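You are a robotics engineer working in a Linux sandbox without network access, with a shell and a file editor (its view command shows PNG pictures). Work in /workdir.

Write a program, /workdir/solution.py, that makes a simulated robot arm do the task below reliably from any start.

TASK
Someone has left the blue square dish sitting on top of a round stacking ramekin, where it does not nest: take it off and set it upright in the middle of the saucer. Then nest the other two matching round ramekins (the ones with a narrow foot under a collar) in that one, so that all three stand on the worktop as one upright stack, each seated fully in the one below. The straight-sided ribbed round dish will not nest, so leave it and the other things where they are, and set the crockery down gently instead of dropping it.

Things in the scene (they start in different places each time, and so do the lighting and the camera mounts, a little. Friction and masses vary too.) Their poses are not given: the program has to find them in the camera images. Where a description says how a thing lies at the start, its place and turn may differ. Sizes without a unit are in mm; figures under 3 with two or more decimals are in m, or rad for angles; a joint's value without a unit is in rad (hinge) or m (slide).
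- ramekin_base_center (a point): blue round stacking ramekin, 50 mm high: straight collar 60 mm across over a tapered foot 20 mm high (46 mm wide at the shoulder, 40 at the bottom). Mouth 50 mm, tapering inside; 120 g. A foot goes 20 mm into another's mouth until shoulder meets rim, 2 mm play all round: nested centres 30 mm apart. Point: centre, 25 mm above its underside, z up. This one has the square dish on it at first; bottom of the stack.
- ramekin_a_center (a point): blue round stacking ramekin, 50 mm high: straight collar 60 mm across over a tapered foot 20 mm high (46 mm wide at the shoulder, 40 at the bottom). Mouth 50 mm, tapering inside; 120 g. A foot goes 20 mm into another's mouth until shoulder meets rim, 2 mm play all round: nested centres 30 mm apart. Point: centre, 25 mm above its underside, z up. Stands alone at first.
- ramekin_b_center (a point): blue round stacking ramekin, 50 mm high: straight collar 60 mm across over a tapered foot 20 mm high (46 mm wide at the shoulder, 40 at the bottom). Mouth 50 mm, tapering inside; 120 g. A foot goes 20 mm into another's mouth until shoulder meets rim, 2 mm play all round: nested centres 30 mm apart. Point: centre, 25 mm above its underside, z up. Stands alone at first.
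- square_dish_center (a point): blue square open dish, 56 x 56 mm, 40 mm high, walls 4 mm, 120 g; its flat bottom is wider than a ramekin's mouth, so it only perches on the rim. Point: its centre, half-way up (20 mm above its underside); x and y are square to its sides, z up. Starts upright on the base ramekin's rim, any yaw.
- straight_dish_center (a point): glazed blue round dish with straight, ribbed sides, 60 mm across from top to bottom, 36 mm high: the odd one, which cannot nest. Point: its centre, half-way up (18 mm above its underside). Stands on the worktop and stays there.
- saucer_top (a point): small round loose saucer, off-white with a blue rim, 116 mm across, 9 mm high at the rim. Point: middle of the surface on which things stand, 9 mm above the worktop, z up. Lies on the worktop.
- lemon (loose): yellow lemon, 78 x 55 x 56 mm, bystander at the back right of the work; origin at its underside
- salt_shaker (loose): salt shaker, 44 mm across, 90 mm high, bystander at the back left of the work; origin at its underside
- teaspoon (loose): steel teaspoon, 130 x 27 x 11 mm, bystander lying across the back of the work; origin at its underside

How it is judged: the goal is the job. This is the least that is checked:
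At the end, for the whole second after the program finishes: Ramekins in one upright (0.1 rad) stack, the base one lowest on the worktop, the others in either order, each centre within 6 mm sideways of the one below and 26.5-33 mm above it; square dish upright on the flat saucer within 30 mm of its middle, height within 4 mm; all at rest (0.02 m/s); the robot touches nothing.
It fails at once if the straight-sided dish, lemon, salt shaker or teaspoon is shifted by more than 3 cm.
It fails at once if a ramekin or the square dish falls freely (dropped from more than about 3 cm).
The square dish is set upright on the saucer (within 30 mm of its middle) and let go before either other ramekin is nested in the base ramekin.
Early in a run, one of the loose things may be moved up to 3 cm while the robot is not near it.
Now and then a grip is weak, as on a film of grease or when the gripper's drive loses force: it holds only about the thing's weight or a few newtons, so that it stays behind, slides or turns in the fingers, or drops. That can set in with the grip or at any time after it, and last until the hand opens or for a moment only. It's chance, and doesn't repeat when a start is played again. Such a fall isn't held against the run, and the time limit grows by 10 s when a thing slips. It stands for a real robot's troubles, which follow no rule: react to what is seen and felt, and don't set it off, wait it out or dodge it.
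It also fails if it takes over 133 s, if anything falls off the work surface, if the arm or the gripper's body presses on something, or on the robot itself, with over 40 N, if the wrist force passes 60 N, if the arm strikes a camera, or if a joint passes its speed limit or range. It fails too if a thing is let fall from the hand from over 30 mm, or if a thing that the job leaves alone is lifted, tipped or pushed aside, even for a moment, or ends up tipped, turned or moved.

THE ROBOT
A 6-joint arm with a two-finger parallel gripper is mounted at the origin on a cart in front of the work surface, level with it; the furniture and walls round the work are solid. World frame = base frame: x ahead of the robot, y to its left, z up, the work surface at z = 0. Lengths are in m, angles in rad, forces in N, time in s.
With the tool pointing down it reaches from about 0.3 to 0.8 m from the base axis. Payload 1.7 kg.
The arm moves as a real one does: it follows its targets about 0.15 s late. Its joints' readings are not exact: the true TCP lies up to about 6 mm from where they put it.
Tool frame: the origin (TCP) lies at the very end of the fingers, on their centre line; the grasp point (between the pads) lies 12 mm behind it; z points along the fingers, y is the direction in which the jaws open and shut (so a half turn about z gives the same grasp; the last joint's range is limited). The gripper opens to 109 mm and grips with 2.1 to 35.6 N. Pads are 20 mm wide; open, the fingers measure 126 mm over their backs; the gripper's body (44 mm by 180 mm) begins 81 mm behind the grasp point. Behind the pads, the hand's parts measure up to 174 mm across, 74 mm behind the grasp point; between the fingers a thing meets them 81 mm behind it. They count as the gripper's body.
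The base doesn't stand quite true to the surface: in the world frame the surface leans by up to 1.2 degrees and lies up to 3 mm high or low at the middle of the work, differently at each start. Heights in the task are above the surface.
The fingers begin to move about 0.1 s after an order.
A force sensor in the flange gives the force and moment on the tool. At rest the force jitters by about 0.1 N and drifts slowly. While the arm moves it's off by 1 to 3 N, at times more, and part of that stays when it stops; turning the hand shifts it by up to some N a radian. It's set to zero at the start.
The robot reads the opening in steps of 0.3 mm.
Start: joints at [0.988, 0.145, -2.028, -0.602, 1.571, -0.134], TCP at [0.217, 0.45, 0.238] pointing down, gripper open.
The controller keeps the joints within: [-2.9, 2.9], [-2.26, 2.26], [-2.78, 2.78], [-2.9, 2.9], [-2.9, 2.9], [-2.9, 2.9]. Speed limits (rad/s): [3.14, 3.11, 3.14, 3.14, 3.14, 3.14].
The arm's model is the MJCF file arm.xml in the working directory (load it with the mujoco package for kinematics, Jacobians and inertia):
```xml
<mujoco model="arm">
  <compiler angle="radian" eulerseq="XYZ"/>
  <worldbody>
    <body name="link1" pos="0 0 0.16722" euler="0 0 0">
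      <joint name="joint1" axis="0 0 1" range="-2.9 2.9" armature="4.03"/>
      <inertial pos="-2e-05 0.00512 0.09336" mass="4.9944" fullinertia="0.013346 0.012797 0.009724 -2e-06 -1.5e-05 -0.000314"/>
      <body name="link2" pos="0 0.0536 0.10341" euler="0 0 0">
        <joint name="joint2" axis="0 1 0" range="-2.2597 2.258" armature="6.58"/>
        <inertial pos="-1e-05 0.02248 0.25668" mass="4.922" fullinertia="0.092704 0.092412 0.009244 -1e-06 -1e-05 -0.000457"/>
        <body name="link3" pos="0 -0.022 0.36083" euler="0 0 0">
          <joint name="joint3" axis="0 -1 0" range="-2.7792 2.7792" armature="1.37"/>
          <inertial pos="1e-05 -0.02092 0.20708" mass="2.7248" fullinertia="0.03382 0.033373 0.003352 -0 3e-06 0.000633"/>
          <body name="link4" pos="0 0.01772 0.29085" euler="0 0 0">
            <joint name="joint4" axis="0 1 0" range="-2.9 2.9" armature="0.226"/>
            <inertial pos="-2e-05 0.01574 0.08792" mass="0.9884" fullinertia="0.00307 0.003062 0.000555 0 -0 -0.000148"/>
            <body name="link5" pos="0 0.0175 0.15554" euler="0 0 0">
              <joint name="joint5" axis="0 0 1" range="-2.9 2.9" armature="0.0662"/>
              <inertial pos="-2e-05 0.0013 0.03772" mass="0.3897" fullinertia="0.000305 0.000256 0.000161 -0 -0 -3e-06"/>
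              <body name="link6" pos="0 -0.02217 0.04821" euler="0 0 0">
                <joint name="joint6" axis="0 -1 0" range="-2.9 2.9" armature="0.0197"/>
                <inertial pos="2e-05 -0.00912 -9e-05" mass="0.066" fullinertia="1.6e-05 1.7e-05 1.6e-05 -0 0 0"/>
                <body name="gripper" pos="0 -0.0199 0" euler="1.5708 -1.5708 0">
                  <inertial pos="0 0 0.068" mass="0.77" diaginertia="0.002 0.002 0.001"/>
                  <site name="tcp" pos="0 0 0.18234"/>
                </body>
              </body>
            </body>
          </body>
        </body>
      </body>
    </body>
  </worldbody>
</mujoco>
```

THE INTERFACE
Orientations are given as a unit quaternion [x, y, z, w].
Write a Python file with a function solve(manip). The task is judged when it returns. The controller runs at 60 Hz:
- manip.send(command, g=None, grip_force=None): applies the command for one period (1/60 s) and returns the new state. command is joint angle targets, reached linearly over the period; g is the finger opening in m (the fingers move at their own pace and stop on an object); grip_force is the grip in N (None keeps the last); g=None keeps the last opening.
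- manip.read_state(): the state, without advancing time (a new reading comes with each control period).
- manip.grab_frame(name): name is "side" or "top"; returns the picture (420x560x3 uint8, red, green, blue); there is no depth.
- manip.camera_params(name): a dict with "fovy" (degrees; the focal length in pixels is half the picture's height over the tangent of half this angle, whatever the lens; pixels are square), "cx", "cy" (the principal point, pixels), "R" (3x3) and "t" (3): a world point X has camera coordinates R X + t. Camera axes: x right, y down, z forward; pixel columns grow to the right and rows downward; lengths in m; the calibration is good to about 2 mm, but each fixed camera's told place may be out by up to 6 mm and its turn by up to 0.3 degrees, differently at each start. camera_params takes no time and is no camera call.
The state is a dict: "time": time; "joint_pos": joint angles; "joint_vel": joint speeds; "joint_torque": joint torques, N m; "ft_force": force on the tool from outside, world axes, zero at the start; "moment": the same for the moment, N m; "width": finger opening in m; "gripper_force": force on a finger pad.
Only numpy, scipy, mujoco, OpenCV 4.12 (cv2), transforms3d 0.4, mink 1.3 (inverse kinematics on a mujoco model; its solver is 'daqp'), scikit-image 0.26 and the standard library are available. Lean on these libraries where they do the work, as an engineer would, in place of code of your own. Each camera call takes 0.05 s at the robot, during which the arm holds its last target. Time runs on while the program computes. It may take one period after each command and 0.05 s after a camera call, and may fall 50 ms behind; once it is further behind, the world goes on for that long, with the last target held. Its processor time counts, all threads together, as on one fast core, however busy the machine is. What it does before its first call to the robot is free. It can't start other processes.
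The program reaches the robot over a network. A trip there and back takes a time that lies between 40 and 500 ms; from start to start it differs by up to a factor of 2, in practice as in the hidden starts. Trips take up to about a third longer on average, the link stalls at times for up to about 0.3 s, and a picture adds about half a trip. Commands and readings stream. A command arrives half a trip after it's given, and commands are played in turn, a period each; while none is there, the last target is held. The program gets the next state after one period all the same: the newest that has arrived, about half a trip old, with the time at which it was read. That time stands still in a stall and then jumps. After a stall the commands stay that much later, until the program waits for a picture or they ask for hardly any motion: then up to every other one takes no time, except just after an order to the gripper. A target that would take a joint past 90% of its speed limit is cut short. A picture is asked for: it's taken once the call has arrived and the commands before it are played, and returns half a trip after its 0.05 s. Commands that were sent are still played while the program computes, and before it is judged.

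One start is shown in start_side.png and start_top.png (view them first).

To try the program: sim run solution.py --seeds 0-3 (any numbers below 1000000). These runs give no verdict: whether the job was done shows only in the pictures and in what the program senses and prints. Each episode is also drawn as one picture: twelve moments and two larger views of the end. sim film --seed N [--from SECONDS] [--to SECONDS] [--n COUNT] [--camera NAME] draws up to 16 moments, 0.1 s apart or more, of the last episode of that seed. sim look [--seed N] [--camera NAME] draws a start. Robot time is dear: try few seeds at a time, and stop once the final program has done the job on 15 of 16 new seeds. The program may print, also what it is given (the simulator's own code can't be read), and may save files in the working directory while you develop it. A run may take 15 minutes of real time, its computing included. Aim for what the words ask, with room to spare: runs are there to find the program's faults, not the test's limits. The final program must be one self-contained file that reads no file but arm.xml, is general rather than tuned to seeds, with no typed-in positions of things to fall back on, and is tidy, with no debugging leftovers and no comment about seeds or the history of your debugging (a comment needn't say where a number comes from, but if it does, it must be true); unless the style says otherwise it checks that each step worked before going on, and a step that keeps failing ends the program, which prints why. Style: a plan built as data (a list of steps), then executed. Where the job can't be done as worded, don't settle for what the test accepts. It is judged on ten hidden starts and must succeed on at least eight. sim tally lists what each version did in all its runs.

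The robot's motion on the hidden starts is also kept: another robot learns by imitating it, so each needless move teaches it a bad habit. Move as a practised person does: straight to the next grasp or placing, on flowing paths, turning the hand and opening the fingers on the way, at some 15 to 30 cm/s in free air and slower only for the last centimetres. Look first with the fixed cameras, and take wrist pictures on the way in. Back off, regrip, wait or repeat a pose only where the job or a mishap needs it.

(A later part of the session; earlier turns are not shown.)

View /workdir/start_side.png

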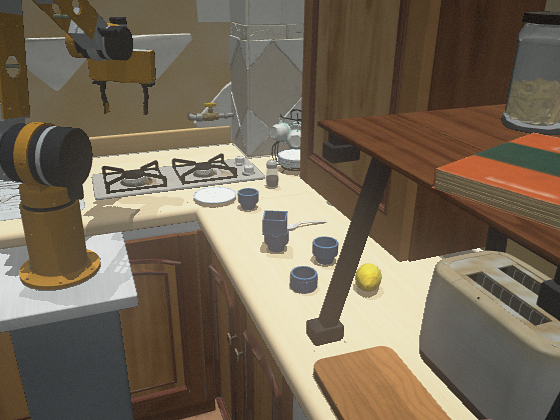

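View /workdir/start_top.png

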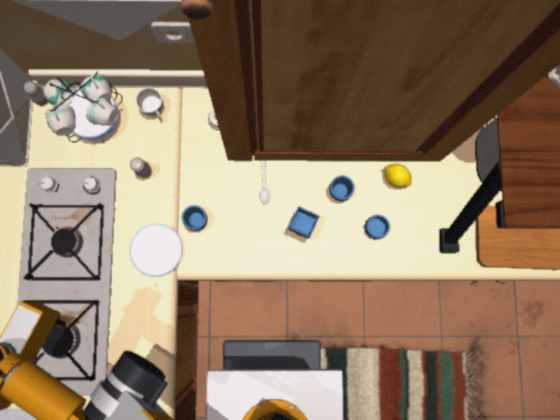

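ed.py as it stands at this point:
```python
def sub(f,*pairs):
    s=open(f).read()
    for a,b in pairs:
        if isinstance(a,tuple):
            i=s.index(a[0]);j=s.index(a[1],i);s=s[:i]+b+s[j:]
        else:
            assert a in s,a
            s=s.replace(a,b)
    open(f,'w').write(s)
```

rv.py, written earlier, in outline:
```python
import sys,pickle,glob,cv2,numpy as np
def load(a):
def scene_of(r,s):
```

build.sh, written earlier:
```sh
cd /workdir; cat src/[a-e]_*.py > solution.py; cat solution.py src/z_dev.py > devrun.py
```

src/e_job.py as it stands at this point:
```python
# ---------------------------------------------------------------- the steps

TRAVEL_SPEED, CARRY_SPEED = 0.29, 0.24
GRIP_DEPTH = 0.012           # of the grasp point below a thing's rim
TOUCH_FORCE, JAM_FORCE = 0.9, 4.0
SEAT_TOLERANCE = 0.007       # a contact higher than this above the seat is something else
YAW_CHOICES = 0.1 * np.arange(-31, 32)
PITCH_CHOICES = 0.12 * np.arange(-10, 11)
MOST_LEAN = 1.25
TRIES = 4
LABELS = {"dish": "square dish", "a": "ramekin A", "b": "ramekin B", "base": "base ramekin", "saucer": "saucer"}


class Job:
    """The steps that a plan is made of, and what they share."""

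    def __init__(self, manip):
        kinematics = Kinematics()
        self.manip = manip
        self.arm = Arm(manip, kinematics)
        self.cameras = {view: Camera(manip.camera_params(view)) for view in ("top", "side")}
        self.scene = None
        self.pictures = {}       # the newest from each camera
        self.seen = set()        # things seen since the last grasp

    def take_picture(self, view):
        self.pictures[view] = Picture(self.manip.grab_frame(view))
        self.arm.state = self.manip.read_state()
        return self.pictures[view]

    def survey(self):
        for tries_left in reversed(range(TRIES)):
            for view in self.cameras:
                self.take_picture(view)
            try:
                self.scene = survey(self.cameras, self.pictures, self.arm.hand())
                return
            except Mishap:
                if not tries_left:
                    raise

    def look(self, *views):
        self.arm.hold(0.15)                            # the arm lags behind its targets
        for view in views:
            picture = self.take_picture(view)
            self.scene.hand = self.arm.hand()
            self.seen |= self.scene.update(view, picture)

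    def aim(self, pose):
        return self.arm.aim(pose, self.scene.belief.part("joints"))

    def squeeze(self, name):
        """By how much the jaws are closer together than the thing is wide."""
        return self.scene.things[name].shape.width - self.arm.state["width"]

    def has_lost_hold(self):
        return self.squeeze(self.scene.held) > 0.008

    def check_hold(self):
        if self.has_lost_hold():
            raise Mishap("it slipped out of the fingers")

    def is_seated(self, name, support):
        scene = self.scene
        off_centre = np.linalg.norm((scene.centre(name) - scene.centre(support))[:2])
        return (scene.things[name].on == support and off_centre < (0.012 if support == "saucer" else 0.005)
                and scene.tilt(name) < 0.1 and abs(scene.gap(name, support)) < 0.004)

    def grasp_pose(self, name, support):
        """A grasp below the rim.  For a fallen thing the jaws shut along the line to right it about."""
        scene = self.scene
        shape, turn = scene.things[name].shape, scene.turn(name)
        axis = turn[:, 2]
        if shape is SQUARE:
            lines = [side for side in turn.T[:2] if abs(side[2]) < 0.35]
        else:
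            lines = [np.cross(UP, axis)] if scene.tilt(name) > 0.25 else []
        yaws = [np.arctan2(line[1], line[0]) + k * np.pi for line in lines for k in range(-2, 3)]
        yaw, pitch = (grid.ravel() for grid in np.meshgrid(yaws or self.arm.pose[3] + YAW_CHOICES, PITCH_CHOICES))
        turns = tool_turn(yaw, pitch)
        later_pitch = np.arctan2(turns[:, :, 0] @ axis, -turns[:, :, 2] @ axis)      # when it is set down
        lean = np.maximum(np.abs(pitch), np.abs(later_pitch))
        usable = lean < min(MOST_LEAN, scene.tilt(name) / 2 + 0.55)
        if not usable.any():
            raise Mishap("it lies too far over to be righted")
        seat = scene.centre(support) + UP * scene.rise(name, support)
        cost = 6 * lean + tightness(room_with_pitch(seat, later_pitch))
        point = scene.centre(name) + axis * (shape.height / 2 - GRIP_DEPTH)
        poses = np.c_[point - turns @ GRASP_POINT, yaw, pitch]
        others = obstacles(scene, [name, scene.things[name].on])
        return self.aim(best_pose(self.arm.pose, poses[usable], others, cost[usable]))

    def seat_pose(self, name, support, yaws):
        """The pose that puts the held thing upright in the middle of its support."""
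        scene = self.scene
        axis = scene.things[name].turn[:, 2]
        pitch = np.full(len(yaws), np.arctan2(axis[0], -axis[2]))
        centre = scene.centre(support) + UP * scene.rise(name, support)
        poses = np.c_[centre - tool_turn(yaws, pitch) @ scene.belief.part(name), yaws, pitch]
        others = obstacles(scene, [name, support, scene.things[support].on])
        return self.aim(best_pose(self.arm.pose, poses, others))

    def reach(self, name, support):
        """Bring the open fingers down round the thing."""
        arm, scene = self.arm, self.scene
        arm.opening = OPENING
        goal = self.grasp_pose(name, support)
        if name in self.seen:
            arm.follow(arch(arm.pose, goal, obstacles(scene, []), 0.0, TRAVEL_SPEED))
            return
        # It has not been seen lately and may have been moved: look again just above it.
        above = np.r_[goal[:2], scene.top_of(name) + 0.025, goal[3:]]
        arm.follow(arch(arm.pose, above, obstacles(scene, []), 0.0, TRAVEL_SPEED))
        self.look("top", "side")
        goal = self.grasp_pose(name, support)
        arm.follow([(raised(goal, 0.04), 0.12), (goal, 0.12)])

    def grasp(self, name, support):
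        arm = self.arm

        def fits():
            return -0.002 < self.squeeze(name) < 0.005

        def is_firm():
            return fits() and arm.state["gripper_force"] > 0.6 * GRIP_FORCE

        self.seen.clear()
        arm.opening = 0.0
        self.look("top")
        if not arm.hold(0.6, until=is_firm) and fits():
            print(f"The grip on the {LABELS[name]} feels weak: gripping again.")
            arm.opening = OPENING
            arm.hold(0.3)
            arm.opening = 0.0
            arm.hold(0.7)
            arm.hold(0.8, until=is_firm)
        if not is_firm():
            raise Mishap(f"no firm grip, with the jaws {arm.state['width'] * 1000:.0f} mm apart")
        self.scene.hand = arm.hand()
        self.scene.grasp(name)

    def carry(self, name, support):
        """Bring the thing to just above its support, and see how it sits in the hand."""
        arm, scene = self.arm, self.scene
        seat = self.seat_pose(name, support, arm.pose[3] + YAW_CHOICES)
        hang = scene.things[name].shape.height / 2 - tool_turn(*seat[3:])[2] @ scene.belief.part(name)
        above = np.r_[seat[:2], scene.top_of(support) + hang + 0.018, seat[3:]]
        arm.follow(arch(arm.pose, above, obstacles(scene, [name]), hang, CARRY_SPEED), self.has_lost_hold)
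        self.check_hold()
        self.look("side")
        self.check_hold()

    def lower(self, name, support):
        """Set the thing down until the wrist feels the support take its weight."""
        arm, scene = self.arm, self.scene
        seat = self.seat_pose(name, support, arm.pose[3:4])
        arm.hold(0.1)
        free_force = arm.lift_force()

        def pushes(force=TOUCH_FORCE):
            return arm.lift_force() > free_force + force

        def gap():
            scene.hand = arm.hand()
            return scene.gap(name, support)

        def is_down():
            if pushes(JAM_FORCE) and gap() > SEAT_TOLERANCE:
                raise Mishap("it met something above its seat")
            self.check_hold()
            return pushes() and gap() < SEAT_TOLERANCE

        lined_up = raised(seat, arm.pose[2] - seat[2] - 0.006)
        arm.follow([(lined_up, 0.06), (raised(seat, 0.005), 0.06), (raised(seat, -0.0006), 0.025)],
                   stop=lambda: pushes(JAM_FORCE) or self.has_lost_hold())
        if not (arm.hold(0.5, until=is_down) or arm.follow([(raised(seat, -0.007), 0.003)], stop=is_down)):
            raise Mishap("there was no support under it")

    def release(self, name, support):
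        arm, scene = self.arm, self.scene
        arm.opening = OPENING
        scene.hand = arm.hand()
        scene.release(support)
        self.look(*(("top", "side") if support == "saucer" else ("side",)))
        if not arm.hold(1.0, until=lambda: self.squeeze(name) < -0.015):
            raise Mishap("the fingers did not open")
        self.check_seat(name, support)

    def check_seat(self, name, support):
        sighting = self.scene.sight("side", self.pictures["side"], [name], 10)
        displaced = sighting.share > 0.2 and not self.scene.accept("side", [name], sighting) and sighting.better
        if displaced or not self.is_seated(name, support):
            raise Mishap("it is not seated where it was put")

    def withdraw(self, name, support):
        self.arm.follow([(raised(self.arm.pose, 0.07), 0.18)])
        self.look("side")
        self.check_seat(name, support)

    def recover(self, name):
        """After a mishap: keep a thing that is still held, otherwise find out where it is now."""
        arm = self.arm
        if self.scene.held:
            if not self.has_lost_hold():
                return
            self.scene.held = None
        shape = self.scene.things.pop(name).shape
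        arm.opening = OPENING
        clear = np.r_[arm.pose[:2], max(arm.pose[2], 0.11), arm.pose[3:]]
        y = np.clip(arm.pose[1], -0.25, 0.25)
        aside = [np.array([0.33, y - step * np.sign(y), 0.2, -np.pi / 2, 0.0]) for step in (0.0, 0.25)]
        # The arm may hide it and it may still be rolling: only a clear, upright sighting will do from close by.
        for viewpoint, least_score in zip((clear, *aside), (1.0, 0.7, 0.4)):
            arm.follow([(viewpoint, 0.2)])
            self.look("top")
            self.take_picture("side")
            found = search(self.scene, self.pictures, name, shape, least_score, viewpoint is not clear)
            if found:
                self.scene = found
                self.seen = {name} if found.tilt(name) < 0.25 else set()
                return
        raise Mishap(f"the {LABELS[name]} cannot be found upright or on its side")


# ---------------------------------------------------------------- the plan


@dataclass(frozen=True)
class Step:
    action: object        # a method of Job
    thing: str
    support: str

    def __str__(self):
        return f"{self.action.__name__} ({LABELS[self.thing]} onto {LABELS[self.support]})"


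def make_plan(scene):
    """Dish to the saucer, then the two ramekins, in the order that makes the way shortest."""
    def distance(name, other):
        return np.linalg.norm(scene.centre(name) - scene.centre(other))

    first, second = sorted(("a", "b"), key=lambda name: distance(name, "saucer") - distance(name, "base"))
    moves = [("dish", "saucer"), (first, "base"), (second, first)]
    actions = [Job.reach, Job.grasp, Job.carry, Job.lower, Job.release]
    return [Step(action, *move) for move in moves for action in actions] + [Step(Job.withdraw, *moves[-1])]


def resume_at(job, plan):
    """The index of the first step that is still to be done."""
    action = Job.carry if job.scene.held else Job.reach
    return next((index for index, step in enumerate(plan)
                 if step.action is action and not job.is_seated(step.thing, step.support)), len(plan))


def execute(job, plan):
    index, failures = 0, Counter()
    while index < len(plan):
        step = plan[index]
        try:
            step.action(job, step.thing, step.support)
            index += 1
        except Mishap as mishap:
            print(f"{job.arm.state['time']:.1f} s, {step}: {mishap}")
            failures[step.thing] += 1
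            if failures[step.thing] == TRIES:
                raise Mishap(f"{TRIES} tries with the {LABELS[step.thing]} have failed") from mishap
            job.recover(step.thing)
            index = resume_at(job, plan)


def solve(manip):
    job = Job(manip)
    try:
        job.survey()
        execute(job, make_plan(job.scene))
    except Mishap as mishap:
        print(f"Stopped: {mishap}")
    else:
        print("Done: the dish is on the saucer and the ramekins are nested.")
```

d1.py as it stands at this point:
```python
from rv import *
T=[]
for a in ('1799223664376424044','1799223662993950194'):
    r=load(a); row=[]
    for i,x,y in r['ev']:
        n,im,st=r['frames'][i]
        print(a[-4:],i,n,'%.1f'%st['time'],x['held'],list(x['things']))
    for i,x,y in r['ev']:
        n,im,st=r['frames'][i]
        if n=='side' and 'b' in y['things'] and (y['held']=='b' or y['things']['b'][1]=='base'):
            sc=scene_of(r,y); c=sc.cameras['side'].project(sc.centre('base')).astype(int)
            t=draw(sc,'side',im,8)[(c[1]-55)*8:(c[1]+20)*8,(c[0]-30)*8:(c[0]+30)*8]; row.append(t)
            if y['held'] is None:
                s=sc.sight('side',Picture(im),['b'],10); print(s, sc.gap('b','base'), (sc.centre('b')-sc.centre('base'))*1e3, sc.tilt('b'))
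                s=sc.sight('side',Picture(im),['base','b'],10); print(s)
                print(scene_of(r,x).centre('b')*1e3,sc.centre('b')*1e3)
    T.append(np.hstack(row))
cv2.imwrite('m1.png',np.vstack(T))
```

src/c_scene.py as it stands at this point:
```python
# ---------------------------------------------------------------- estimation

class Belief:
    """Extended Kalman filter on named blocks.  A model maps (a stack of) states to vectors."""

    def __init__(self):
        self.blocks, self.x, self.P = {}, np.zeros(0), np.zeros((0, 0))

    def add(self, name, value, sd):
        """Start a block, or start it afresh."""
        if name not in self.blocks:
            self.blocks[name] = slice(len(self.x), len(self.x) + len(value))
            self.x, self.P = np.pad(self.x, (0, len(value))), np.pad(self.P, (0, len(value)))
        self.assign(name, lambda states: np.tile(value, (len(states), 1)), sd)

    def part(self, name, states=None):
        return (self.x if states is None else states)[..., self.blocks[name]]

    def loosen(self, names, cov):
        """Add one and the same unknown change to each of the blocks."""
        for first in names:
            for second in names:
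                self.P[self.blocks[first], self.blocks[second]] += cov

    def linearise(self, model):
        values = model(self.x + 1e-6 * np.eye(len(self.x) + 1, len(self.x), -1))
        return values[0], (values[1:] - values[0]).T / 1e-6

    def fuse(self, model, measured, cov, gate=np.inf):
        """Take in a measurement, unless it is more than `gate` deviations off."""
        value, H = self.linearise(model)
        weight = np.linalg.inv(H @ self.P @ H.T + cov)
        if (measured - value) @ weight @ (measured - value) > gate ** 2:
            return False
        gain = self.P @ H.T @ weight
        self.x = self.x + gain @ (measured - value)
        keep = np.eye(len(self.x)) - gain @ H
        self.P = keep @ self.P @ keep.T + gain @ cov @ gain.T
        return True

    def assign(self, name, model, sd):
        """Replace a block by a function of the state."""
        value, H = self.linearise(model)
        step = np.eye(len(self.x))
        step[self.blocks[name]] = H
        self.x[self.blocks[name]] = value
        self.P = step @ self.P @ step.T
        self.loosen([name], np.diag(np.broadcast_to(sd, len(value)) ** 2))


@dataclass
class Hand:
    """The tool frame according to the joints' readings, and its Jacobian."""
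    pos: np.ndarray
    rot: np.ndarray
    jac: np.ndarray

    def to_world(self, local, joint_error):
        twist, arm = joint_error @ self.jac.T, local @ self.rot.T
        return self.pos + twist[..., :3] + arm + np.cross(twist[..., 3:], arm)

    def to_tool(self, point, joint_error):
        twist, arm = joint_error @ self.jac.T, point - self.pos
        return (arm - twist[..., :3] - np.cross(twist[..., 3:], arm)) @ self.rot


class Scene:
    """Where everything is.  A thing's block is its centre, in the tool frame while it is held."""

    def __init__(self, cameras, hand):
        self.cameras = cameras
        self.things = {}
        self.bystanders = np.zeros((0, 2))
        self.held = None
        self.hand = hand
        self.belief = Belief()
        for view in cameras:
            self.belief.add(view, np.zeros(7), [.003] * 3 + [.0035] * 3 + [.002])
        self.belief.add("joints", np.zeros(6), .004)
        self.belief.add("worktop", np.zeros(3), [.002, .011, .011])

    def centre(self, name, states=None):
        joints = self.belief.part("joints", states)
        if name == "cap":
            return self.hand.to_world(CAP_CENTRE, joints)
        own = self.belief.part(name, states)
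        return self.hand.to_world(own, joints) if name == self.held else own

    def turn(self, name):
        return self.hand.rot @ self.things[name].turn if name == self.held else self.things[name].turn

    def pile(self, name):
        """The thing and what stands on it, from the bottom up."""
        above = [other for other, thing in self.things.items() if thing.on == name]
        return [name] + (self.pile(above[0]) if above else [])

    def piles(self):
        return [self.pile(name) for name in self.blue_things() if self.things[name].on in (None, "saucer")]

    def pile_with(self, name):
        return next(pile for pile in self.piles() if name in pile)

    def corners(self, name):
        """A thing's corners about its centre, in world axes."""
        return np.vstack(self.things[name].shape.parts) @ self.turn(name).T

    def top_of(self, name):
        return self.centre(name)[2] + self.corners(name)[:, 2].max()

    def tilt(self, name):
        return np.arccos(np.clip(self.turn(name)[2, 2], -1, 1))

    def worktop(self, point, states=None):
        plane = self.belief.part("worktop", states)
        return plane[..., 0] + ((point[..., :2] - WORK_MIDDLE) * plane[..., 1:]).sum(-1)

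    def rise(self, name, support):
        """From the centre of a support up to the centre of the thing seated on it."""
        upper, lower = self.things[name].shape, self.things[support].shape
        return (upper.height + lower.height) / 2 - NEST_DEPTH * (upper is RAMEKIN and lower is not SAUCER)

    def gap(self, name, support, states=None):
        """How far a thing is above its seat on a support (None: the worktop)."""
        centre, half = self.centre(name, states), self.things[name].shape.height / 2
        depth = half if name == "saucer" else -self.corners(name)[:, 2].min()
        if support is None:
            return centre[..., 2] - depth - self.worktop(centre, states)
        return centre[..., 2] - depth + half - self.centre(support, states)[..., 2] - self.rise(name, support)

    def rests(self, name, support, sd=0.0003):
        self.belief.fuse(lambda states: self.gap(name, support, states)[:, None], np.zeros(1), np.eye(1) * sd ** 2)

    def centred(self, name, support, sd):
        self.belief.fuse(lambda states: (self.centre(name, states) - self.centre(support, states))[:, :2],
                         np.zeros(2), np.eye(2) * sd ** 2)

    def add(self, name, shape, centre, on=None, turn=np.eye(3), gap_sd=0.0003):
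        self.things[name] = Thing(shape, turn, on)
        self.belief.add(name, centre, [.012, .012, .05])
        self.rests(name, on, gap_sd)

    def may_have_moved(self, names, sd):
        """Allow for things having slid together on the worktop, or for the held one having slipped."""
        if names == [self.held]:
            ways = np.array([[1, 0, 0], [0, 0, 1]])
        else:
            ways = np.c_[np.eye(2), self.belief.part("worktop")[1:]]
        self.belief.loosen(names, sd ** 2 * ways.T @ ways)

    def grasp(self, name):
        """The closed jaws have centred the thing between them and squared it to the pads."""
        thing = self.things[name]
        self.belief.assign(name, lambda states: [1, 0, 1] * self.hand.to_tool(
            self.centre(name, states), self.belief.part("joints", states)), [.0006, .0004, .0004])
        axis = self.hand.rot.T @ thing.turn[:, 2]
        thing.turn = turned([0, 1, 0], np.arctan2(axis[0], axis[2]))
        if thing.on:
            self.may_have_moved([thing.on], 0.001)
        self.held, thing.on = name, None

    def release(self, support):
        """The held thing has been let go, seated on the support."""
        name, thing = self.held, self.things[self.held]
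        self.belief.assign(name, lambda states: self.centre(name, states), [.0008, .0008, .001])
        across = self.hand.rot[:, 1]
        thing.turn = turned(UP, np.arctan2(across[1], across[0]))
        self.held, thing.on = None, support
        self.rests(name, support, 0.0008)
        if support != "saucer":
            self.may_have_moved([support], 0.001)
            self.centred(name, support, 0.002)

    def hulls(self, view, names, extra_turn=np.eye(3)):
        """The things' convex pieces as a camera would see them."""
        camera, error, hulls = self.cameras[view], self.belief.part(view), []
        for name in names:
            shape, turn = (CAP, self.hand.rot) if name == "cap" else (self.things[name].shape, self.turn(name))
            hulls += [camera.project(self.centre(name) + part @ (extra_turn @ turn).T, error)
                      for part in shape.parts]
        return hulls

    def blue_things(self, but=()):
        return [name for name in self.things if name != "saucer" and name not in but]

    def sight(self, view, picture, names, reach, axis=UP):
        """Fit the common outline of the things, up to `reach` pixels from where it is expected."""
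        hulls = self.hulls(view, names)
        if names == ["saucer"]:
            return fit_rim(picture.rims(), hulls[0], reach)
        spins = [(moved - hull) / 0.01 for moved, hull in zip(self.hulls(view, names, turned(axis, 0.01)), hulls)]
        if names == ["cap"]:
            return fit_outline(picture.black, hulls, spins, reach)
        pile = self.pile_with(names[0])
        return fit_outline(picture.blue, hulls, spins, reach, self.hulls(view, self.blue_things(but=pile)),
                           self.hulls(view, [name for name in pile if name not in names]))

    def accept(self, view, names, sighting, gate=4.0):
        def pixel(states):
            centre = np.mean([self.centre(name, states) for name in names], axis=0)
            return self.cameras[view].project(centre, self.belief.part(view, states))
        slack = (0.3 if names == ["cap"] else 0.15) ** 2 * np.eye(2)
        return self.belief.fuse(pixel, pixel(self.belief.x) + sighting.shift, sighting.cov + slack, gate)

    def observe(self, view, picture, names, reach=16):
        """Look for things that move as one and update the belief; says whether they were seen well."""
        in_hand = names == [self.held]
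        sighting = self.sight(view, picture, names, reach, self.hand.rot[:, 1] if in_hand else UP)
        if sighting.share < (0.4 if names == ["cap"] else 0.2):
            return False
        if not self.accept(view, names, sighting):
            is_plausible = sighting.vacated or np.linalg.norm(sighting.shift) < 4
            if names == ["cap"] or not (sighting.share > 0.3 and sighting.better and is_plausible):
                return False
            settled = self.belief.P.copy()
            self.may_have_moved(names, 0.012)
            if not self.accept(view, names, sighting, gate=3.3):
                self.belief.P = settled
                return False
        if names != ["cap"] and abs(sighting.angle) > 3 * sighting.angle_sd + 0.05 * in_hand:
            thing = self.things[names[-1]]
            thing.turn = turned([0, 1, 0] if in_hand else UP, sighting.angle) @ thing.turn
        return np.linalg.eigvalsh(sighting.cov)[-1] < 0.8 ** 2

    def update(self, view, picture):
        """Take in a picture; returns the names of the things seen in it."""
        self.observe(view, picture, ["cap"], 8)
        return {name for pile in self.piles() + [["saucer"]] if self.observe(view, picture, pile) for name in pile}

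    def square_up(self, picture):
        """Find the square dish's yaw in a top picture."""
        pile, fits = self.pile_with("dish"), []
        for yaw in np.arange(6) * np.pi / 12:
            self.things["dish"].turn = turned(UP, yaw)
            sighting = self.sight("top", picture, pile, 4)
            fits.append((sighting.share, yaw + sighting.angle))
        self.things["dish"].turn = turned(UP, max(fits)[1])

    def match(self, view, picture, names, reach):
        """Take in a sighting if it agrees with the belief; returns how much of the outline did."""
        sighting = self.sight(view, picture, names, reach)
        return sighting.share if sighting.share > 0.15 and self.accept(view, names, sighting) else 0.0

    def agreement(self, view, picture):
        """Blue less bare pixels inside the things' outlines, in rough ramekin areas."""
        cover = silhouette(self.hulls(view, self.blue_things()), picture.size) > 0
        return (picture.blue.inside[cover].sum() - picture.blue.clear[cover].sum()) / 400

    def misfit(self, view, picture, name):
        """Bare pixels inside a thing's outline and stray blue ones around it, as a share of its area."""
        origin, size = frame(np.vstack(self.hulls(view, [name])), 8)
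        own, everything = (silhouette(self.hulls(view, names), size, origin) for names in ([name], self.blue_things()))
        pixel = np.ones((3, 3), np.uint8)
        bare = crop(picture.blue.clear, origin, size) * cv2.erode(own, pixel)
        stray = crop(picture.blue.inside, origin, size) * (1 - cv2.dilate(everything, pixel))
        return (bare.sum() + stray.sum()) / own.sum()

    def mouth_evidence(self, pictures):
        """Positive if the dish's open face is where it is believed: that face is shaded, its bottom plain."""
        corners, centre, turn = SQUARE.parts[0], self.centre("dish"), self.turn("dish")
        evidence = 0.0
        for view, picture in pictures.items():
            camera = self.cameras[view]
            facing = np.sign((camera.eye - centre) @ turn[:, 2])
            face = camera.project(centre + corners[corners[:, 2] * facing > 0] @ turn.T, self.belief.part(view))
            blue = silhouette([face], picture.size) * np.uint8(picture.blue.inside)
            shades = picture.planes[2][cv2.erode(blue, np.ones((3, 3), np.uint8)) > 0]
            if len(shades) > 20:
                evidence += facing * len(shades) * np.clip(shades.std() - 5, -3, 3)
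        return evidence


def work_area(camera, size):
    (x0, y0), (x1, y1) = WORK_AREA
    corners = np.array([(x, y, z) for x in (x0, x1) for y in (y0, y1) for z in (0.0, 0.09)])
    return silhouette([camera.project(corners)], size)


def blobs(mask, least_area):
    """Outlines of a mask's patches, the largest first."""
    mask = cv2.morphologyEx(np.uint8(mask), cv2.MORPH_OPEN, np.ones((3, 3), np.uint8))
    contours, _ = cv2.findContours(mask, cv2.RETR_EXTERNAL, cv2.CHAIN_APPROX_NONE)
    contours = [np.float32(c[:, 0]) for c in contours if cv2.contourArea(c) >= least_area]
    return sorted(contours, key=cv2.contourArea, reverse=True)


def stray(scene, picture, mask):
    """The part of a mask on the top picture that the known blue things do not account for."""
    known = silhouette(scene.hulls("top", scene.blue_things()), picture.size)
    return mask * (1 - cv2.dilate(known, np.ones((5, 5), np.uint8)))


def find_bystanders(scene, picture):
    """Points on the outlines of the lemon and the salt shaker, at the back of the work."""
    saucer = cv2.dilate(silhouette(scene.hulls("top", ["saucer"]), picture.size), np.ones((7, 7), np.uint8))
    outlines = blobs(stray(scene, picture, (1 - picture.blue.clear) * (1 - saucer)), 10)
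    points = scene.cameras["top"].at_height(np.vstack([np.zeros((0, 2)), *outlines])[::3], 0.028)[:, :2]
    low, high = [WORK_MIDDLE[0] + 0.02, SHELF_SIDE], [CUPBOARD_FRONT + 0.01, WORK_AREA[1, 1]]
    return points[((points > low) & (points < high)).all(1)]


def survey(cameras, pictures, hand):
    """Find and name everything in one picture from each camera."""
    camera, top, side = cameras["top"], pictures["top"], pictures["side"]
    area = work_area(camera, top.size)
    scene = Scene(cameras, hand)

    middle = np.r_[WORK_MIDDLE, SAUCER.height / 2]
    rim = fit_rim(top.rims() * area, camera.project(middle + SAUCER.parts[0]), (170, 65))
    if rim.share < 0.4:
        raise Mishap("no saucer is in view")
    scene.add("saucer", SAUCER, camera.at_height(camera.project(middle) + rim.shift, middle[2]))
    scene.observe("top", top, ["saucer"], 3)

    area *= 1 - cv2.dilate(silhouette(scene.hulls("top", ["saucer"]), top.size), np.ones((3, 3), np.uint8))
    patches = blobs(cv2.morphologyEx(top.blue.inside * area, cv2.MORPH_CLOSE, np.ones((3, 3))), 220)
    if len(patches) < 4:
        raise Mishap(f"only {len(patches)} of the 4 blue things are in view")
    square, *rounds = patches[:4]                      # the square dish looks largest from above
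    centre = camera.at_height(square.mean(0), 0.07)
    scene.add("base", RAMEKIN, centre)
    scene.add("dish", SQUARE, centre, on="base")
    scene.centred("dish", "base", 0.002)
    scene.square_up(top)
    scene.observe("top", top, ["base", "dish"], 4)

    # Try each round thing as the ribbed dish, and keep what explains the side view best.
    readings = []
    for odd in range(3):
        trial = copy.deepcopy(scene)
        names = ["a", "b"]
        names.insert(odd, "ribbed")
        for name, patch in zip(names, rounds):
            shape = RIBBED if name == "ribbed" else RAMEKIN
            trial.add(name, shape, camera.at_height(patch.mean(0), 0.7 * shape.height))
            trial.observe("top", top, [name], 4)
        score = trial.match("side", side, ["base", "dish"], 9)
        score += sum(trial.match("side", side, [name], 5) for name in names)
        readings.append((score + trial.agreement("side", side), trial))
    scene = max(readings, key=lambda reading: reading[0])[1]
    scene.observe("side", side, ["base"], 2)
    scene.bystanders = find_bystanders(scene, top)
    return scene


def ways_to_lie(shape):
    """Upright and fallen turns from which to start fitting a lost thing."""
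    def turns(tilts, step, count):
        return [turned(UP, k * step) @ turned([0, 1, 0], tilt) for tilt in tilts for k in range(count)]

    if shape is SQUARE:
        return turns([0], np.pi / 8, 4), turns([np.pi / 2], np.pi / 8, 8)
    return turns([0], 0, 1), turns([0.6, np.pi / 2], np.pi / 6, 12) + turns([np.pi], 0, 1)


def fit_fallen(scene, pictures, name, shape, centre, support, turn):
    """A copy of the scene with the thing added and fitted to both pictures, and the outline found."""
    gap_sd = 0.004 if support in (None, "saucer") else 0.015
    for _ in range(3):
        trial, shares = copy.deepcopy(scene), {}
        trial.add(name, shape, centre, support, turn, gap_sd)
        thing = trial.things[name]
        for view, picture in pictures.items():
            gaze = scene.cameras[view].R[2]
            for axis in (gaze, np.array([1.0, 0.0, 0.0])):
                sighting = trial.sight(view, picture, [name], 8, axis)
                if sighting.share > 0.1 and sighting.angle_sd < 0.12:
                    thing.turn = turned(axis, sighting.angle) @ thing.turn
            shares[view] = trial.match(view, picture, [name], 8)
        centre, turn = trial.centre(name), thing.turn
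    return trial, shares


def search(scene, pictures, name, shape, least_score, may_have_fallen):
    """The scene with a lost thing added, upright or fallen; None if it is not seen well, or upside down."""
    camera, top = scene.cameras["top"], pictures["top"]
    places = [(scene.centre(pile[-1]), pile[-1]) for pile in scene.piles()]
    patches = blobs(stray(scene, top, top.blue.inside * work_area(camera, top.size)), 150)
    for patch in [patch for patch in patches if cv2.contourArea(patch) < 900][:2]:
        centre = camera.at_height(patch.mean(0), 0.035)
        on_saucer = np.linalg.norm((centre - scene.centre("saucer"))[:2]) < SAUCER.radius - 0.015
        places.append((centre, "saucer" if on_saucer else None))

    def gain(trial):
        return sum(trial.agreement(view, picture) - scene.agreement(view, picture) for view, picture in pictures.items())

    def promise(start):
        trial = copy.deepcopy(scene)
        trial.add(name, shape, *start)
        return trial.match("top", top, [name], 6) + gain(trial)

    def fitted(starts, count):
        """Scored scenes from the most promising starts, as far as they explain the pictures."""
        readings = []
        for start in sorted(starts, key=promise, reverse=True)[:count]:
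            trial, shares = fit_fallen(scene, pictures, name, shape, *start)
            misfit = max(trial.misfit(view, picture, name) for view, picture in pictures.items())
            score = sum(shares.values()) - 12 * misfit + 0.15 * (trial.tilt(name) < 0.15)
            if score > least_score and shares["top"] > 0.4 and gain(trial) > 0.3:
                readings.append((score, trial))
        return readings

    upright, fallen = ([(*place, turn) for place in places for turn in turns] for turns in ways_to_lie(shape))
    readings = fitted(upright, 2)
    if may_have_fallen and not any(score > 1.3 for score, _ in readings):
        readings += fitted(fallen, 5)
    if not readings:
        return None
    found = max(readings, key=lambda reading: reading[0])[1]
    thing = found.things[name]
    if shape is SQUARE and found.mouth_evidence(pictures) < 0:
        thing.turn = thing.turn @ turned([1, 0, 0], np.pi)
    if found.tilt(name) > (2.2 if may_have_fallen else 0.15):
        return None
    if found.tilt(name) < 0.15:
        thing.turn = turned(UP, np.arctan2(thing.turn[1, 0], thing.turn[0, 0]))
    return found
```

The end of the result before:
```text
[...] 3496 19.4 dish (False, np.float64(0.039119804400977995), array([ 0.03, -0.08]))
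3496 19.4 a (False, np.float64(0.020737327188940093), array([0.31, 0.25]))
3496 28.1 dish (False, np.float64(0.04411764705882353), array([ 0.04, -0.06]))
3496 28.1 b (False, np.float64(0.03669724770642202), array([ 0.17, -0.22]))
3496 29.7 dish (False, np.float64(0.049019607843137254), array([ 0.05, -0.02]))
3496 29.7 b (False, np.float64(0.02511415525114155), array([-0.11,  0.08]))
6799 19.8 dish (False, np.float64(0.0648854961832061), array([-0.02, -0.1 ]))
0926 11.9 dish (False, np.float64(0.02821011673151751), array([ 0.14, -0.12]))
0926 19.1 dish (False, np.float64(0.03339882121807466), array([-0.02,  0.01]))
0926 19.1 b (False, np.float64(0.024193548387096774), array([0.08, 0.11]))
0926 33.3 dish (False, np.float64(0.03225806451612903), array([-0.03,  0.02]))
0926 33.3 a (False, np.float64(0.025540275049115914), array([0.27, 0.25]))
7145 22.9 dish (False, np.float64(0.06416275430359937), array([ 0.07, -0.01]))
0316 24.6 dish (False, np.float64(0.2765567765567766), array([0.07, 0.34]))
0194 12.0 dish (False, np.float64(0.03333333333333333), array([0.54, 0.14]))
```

```bash
cd /workdir && python - <<'E'
from ed import sub
sub('src/e_job.py',("""        sighting = self.scene.sight("side", self.pictures["side"], [name], 10)
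        displaced = sighting.share > 0.2 and not self.scene.accept("side", [name], sighting) and sighting.better
        if displaced or not self.is_seated(name, support):
""","""        scene, picture = self.scene, self.pictures["side"]
        sighting = scene.sight("side", picture, [name], 10)
        elsewhere = sighting.share > 0.2 and not scene.accept("side", [name], sighting) and sighting.better
        if (elsewhere and scene.misfit("side", picture, name) > 0.03) or not self.is_seated(name, support):
"""))
E
sh build.sh; cat ts.py; cat > d3.py <<'E'
from rv import *
for a in ('1799223664376424044','1799223662993950194'):
    r=load(a)
    for i,x,y in r['ev']:
        if 'b' in y['things']: continue
        sc=scene_of(r,y); pics={'top':Picture(r['frames'][i][1]),'side':Picture(r['frames'][i+1][1])}
        trial,sh=fit_fallen(sc,pics,'b',RAMEKIN,sc.centre('base'),'base',np.eye(3))
        gain=[trial.agreement(v,p)-sc.agreement(v,p) for v,p in pics.items()]
        print(i,sh,[trial.misfit(v,p,'b') for v,p in pics.items()],gain,(trial.centre('b')-trial.centre('base'))*1e3,trial.tilt('b'),trial.gap('b','base'))
        f=search(sc,pics,'b',RAMEKIN,.7,True); print('   ->',f and (f.things['b'].on,f.tilt('b')))
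E
python d3.py
```

```text
from rv import *
import time
T=[]
for k,ts in (('9500146222233',[17]),('9696990699656',[9,22,42]),('9563850912467',[9,24]),('9627289593232',[9,24,41]),('9135893692543',[26])):
  r=load(k)
  for t in ts:
    i,a,b=min((e for e in r['ev'] if r['frames'][e[0]][0]=='top'),key=lambda e:abs(r['frames'][e[0]][2]['time']-t))
    sc=scene_of(r,b);name=[n for n in('dish','a','b') if n not in sc.things][0]
    pics={'top':Picture(r['frames'][i][1]),'side':Picture(r['frames'][i+1][1])};t0=time.process_time()
    print(k,t,name);f=search(sc,pics,name,SQUARE if name=="dish" else RAMEKIN,.6);print('  ->',f and (f.turn(name)[:,2]),round(time.process_time()-t0,2))
    sc=f or sc
    T.append(np.hstack([draw(sc,'top',r['frames'][i][1],2)[280:600,240:880],draw(sc,'side',r['frames'][i+1][1],2)[320:640,360:720]]))
cv2.imwrite('m1.png',np.vstack([np.hstack(T[i:i+2]) for i in range(0,10,2)]))
11 {'top': np.float64(0.24390243902439024), 'side': 0.0} [np.float64(0.012237762237762238), np.float64(0.31261101243339257)] [np.float32(0.245), np.float32(-0.375)] [22.87 -5.25 35.06] 0.23696464058899747 0.0010674820111363434
   -> None
13 {'top': np.float64(1.0), 'side': np.float64(0.2839506172839506)} [np.float64(0.0016611295681063123), np.float64(0.0017574692442882249)] [np.float32(-0.09250021), np.float32(0.15750027)] [-3.57 -0.25 29.44] 0.04300921980602507 -0.0013896474769190016
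   -> None
15 {'top': np.float64(1.0), 'side': np.float64(0.2804878048780488)} [np.float64(0.005), np.float64(0.001763668430335097)] [np.float32(-0.08749962), np.float32(0.16250014)] [-4.   -0.22 29.3 ] 0.02994123672966354 -0.0012914757434080437
   -> None
11 {'top': 0.0, 'side': np.float64(0.25316455696202533)} [np.float64(0.13986013986013987), np.float64(0.001851851851851852)] [np.float32(-0.029999971), np.float32(0.23749971)] [-1.15 -0.56 29.14] 0.042694905768798086 -0.0016915535818759798
   -> None
13 {'top': np.float64(1.0), 'side': np.float64(0.32098765432098764)} [np.float64(0.0), np.float64(0.0)] [np.float32(-0.08249998), np.float32(0.21749973)] [-3.19 -0.98 29.63] 0.0069274215020778485 -0.0005064316212676848
   -> None
15 {'top': np.float64(1.0), 'side': np.float64(0.32098765432098764)} [np.float64(0.0), np.float64(0.0)] [np.float32(-0.067499876), np.float32(0.22250009)] [-3.66 -1.09 29.5 ] 0.01011184290501691 -0.0007019586164116326
   -> None
```

```bash
cd /workdir && python - <<'E'
from ed import sub
sub('src/c_scene.py',("""    def gain(trial):
        return sum(trial.agreement(view, picture) - scene.agreement(view, picture) for view, picture in pictures.items())
""","""    def gains(trial):
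        return [trial.agreement(view, picture) - scene.agreement(view, picture) for view, picture in pictures.items()]
"""),("[name], 6) + gain(trial)","[name], 6) + sum(gains(trial))"),
("""and gain(trial) > 0.3:""","""and max(gains(trial)) > 0.12:"""),
("""        thing.turn = turned(UP, np.arctan2(thing.turn[1, 0], thing.turn[0, 0]))
    return found""","""        thing.turn = turned(UP, np.arctan2(thing.turn[1, 0], thing.turn[0, 0]))
        if shape is RAMEKIN and thing.on in ("base", "a", "b") and abs(found.gap(name, thing.on)) < 0.004:
            found.centred(name, thing.on, 0.001)       # a foot that deep in a mouth is centred by it
    return found"""))
E
sh build.sh; cat > d4.py <<'E'
from rv import *
OLD={}; exec(open('old_solution.txt').read(),OLD)
# recorded recoveries: old against new
for f in sorted(glob.glob('data/r_*')):
    r=pickle.load(open(f,'rb'))
    if 'ev' not in r: continue
    for i,x,y in r['ev']:
        miss=[n for n in('dish','a','b') if n not in y['things']]
        if not miss or r['frames'][i][0]!='top' or i+1>=len(r['frames']) or r['frames'][i+1][0]!='side': continue
        name=miss[0]; sc=scene_of(r,y); pics={'top':Picture(r['frames'][i][1]),'side':Picture(r['frames'][i+1][1])}
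        out=[]
        for S in (OLD['search'],search):
            OLD['SQUARE']=SQUARE; OLD['RAMEKIN']=RAMEKIN
            g=S(sc,pics,name,SQUARE if name=='dish' else RAMEKIN,.7,True)
            out.append(g and (g.things[name].on,round(float(g.tilt(name)),2),(g.centre(name)*1e3).round().tolist(), g.things[name].on and ((g.centre(name)-g.centre(g.things[name].on))*1e3).round(1).tolist()))
        print(f[-8:-4],i,name,'same' if out[0]==out[1] else 'DIFF '+str(out[0]),out[1])
# phantom ramekin: must not be found
n=0;bad=0
for f in sorted(glob.glob('data/r_*'))[-30:]:
    r=pickle.load(open(f,'rb'))
    for i,x,y in r['ev']:
        if len(y['things'])<6 or y['held'] or r['frames'][i][0]!='side' or r['frames'][i-1][0]!='top' or r['frames'][i][2]['time']-r['frames'][i-1][2]['time']>1: continue
        sc=scene_of(r,y); pics={'top':Picture(r['frames'][i-1][1]),'side':Picture(r['frames'][i][1])}
        g=search(sc,pics,'x',RAMEKIN,.4,False); n+=1
        if g: bad+=1; print('phantom',f[-8:-4],i,g.things['x'].on,g.centre('x'))
print(n,bad)
E
python d4.py
```

```text
7123 11 a same (None, 0.0, [464.0, -308.0, 23.0], None)
2543 12 b same (None, 0.0, [535.0, 140.0, 23.0], None)
2233 5 dish same (None, 1.61, [479.0, 37.0, 28.0], None)
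2233 7 dish same (None, 1.54, [479.0, 38.0, 27.0], None)
2233 9 dish same (None, 1.61, [479.0, 38.0, 27.0], None)
2467 5 dish same ('base', 0.0, [449.0, -227.0, 71.0], [3.2, 15.1, 44.6])
2467 12 b same (None, 1.6, [569.0, 117.0, 26.0], None)
2467 14 b same (None, 1.53, [569.0, 117.0, 25.0], None)
2467 17 b same None
2467 19 b same (None, 1.53, [570.0, 116.0, 24.0], None)
3232 5 dish same (None, 0.0, [462.0, -175.0, 21.0], None)
3232 12 b same None
3232 14 b same (None, 1.55, [445.0, 4.0, 27.0], None)
3232 16 b same (None, 1.56, [445.0, 4.0, 27.0], None)
3232 24 a same (None, 1.55, [507.0, -83.0, 26.0], None)
9656 5 dish same (None, 1.54, [416.0, 50.0, 29.0], None)
9656 12 b same None
9656 22 a same (None, 1.56, [461.0, -208.0, 31.0], None)
9656 25 a same None
9656 28 a same (None, 1.17, [461.0, -204.0, 30.0], None)
8968 10 b same None
8968 12 b same None
8968 14 b same None
4983 9 b same None
4983 11 b same (None, 0.0, [496.0, -3.0, 22.0], None)
2295 13 b same None
2295 15 b same ('a', 0.71, [494.0, -315.0, 99.0], [-0.8, 1.1, 41.9])
2295 17 b same None
3523 10 b same None
3523 12 b same ('base', 0.7, [476.0, -6.0, 67.0], [-0.9, 4.3, 42.3])
3523 20 a same None
3523 22 a same (None, 1.56, [518.0, -122.0, 30.0], None)
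3523 24 a same (None, 1.56, [518.0, -122.0, 30.0], None)
3523 26 a same (None, 1.56, [518.0, -122.0, 30.0], None)
4319 9 b same (None, 0.0, [581.0, -129.0, 24.0], None)
7612 8 dish same None
7612 10 dish same ('saucer', 0.0, [494.0, 224.0, 23.0], [-0.8, -0.9, 25.1])
6799 5 dish same (None, 0.0, [470.0, 170.0, 19.0], None)
6799 7 dish same (None, 0.0, [470.0, 170.0, 19.0], None)
6799 14 a same (None, 1.57, [593.0, 200.0, 24.0], None)
6799 16 a same (None, 1.56, [593.0, 200.0, 24.0], None)
6799 18 a same (None, 1.56, [594.0, 200.0, 24.0], None)
6799 20 a same (None, 1.56, [594.0, 200.0, 24.0], None)
6799 22 a same (None, 1.56, [594.0, 200.0, 24.0], None)
6799 24 a same (None, 1.55, [594.0, 200.0, 24.0], None)
0926 12 a same (None, 0.0, [488.0, 336.0, 24.0], None)
7145 6 dish same None
7145 8 dish same (None, 0.25, [525.0, -104.0, 27.0], None)
7145 15 a same (None, 1.14, [575.0, 102.0, 26.0], None)
7145 17 a same (None, 1.17, [576.0, 103.0, 26.0], None)
7145 19 a same (None, 1.15, [576.0, 103.0, 26.0], None)
7145 21 a same (None, 1.17, [576.0, 103.0, 26.0], None)
7145 23 a same (None, 1.17, [576.0, 103.0, 26.0], None)
7145 25 a same (None, 1.17, [576.0, 103.0, 26.0], None)
0316 5 dish same (None, 1.56, [443.0, -96.0, 26.0], None)
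0316 7 dish same (None, 1.57, [443.0, -97.0, 26.0], None)
0316 17 a same (None, 1.56, [442.0, -183.0, 26.0], None)
0316 19 a same (None, 1.56, [443.0, -183.0, 26.0], None)
0316 21 a same (None, 1.56, [443.0, -183.0, 26.0], None)
0316 23 a same (None, 1.57, [443.0, -183.0, 26.0], None)
0316 25 a same (None, 1.56, [443.0, -183.0, 26.0], None)
0316 27 a same (None, 1.56, [443.0, -183.0, 26.0], None)
0194 11 b same None
0194 13 b DIFF None ('base', 0.0, [477.0, 35.0, 52.0], [-2.1, -0.6, 29.3])
0194 15 b DIFF None ('base', 0.0, [477.0, 35.0, 52.0], [-2.6, -0.7, 29.1])
4044 11 b same None
4044 13 b DIFF None ('base', 0.0, [494.0, 25.0, 54.0], [-2.3, -0.1, 28.8])
4044 15 b DIFF None ('base', 0.0, [494.0, 25.0, 54.0], [-2.8, -0.1, 28.8])
63 0
```

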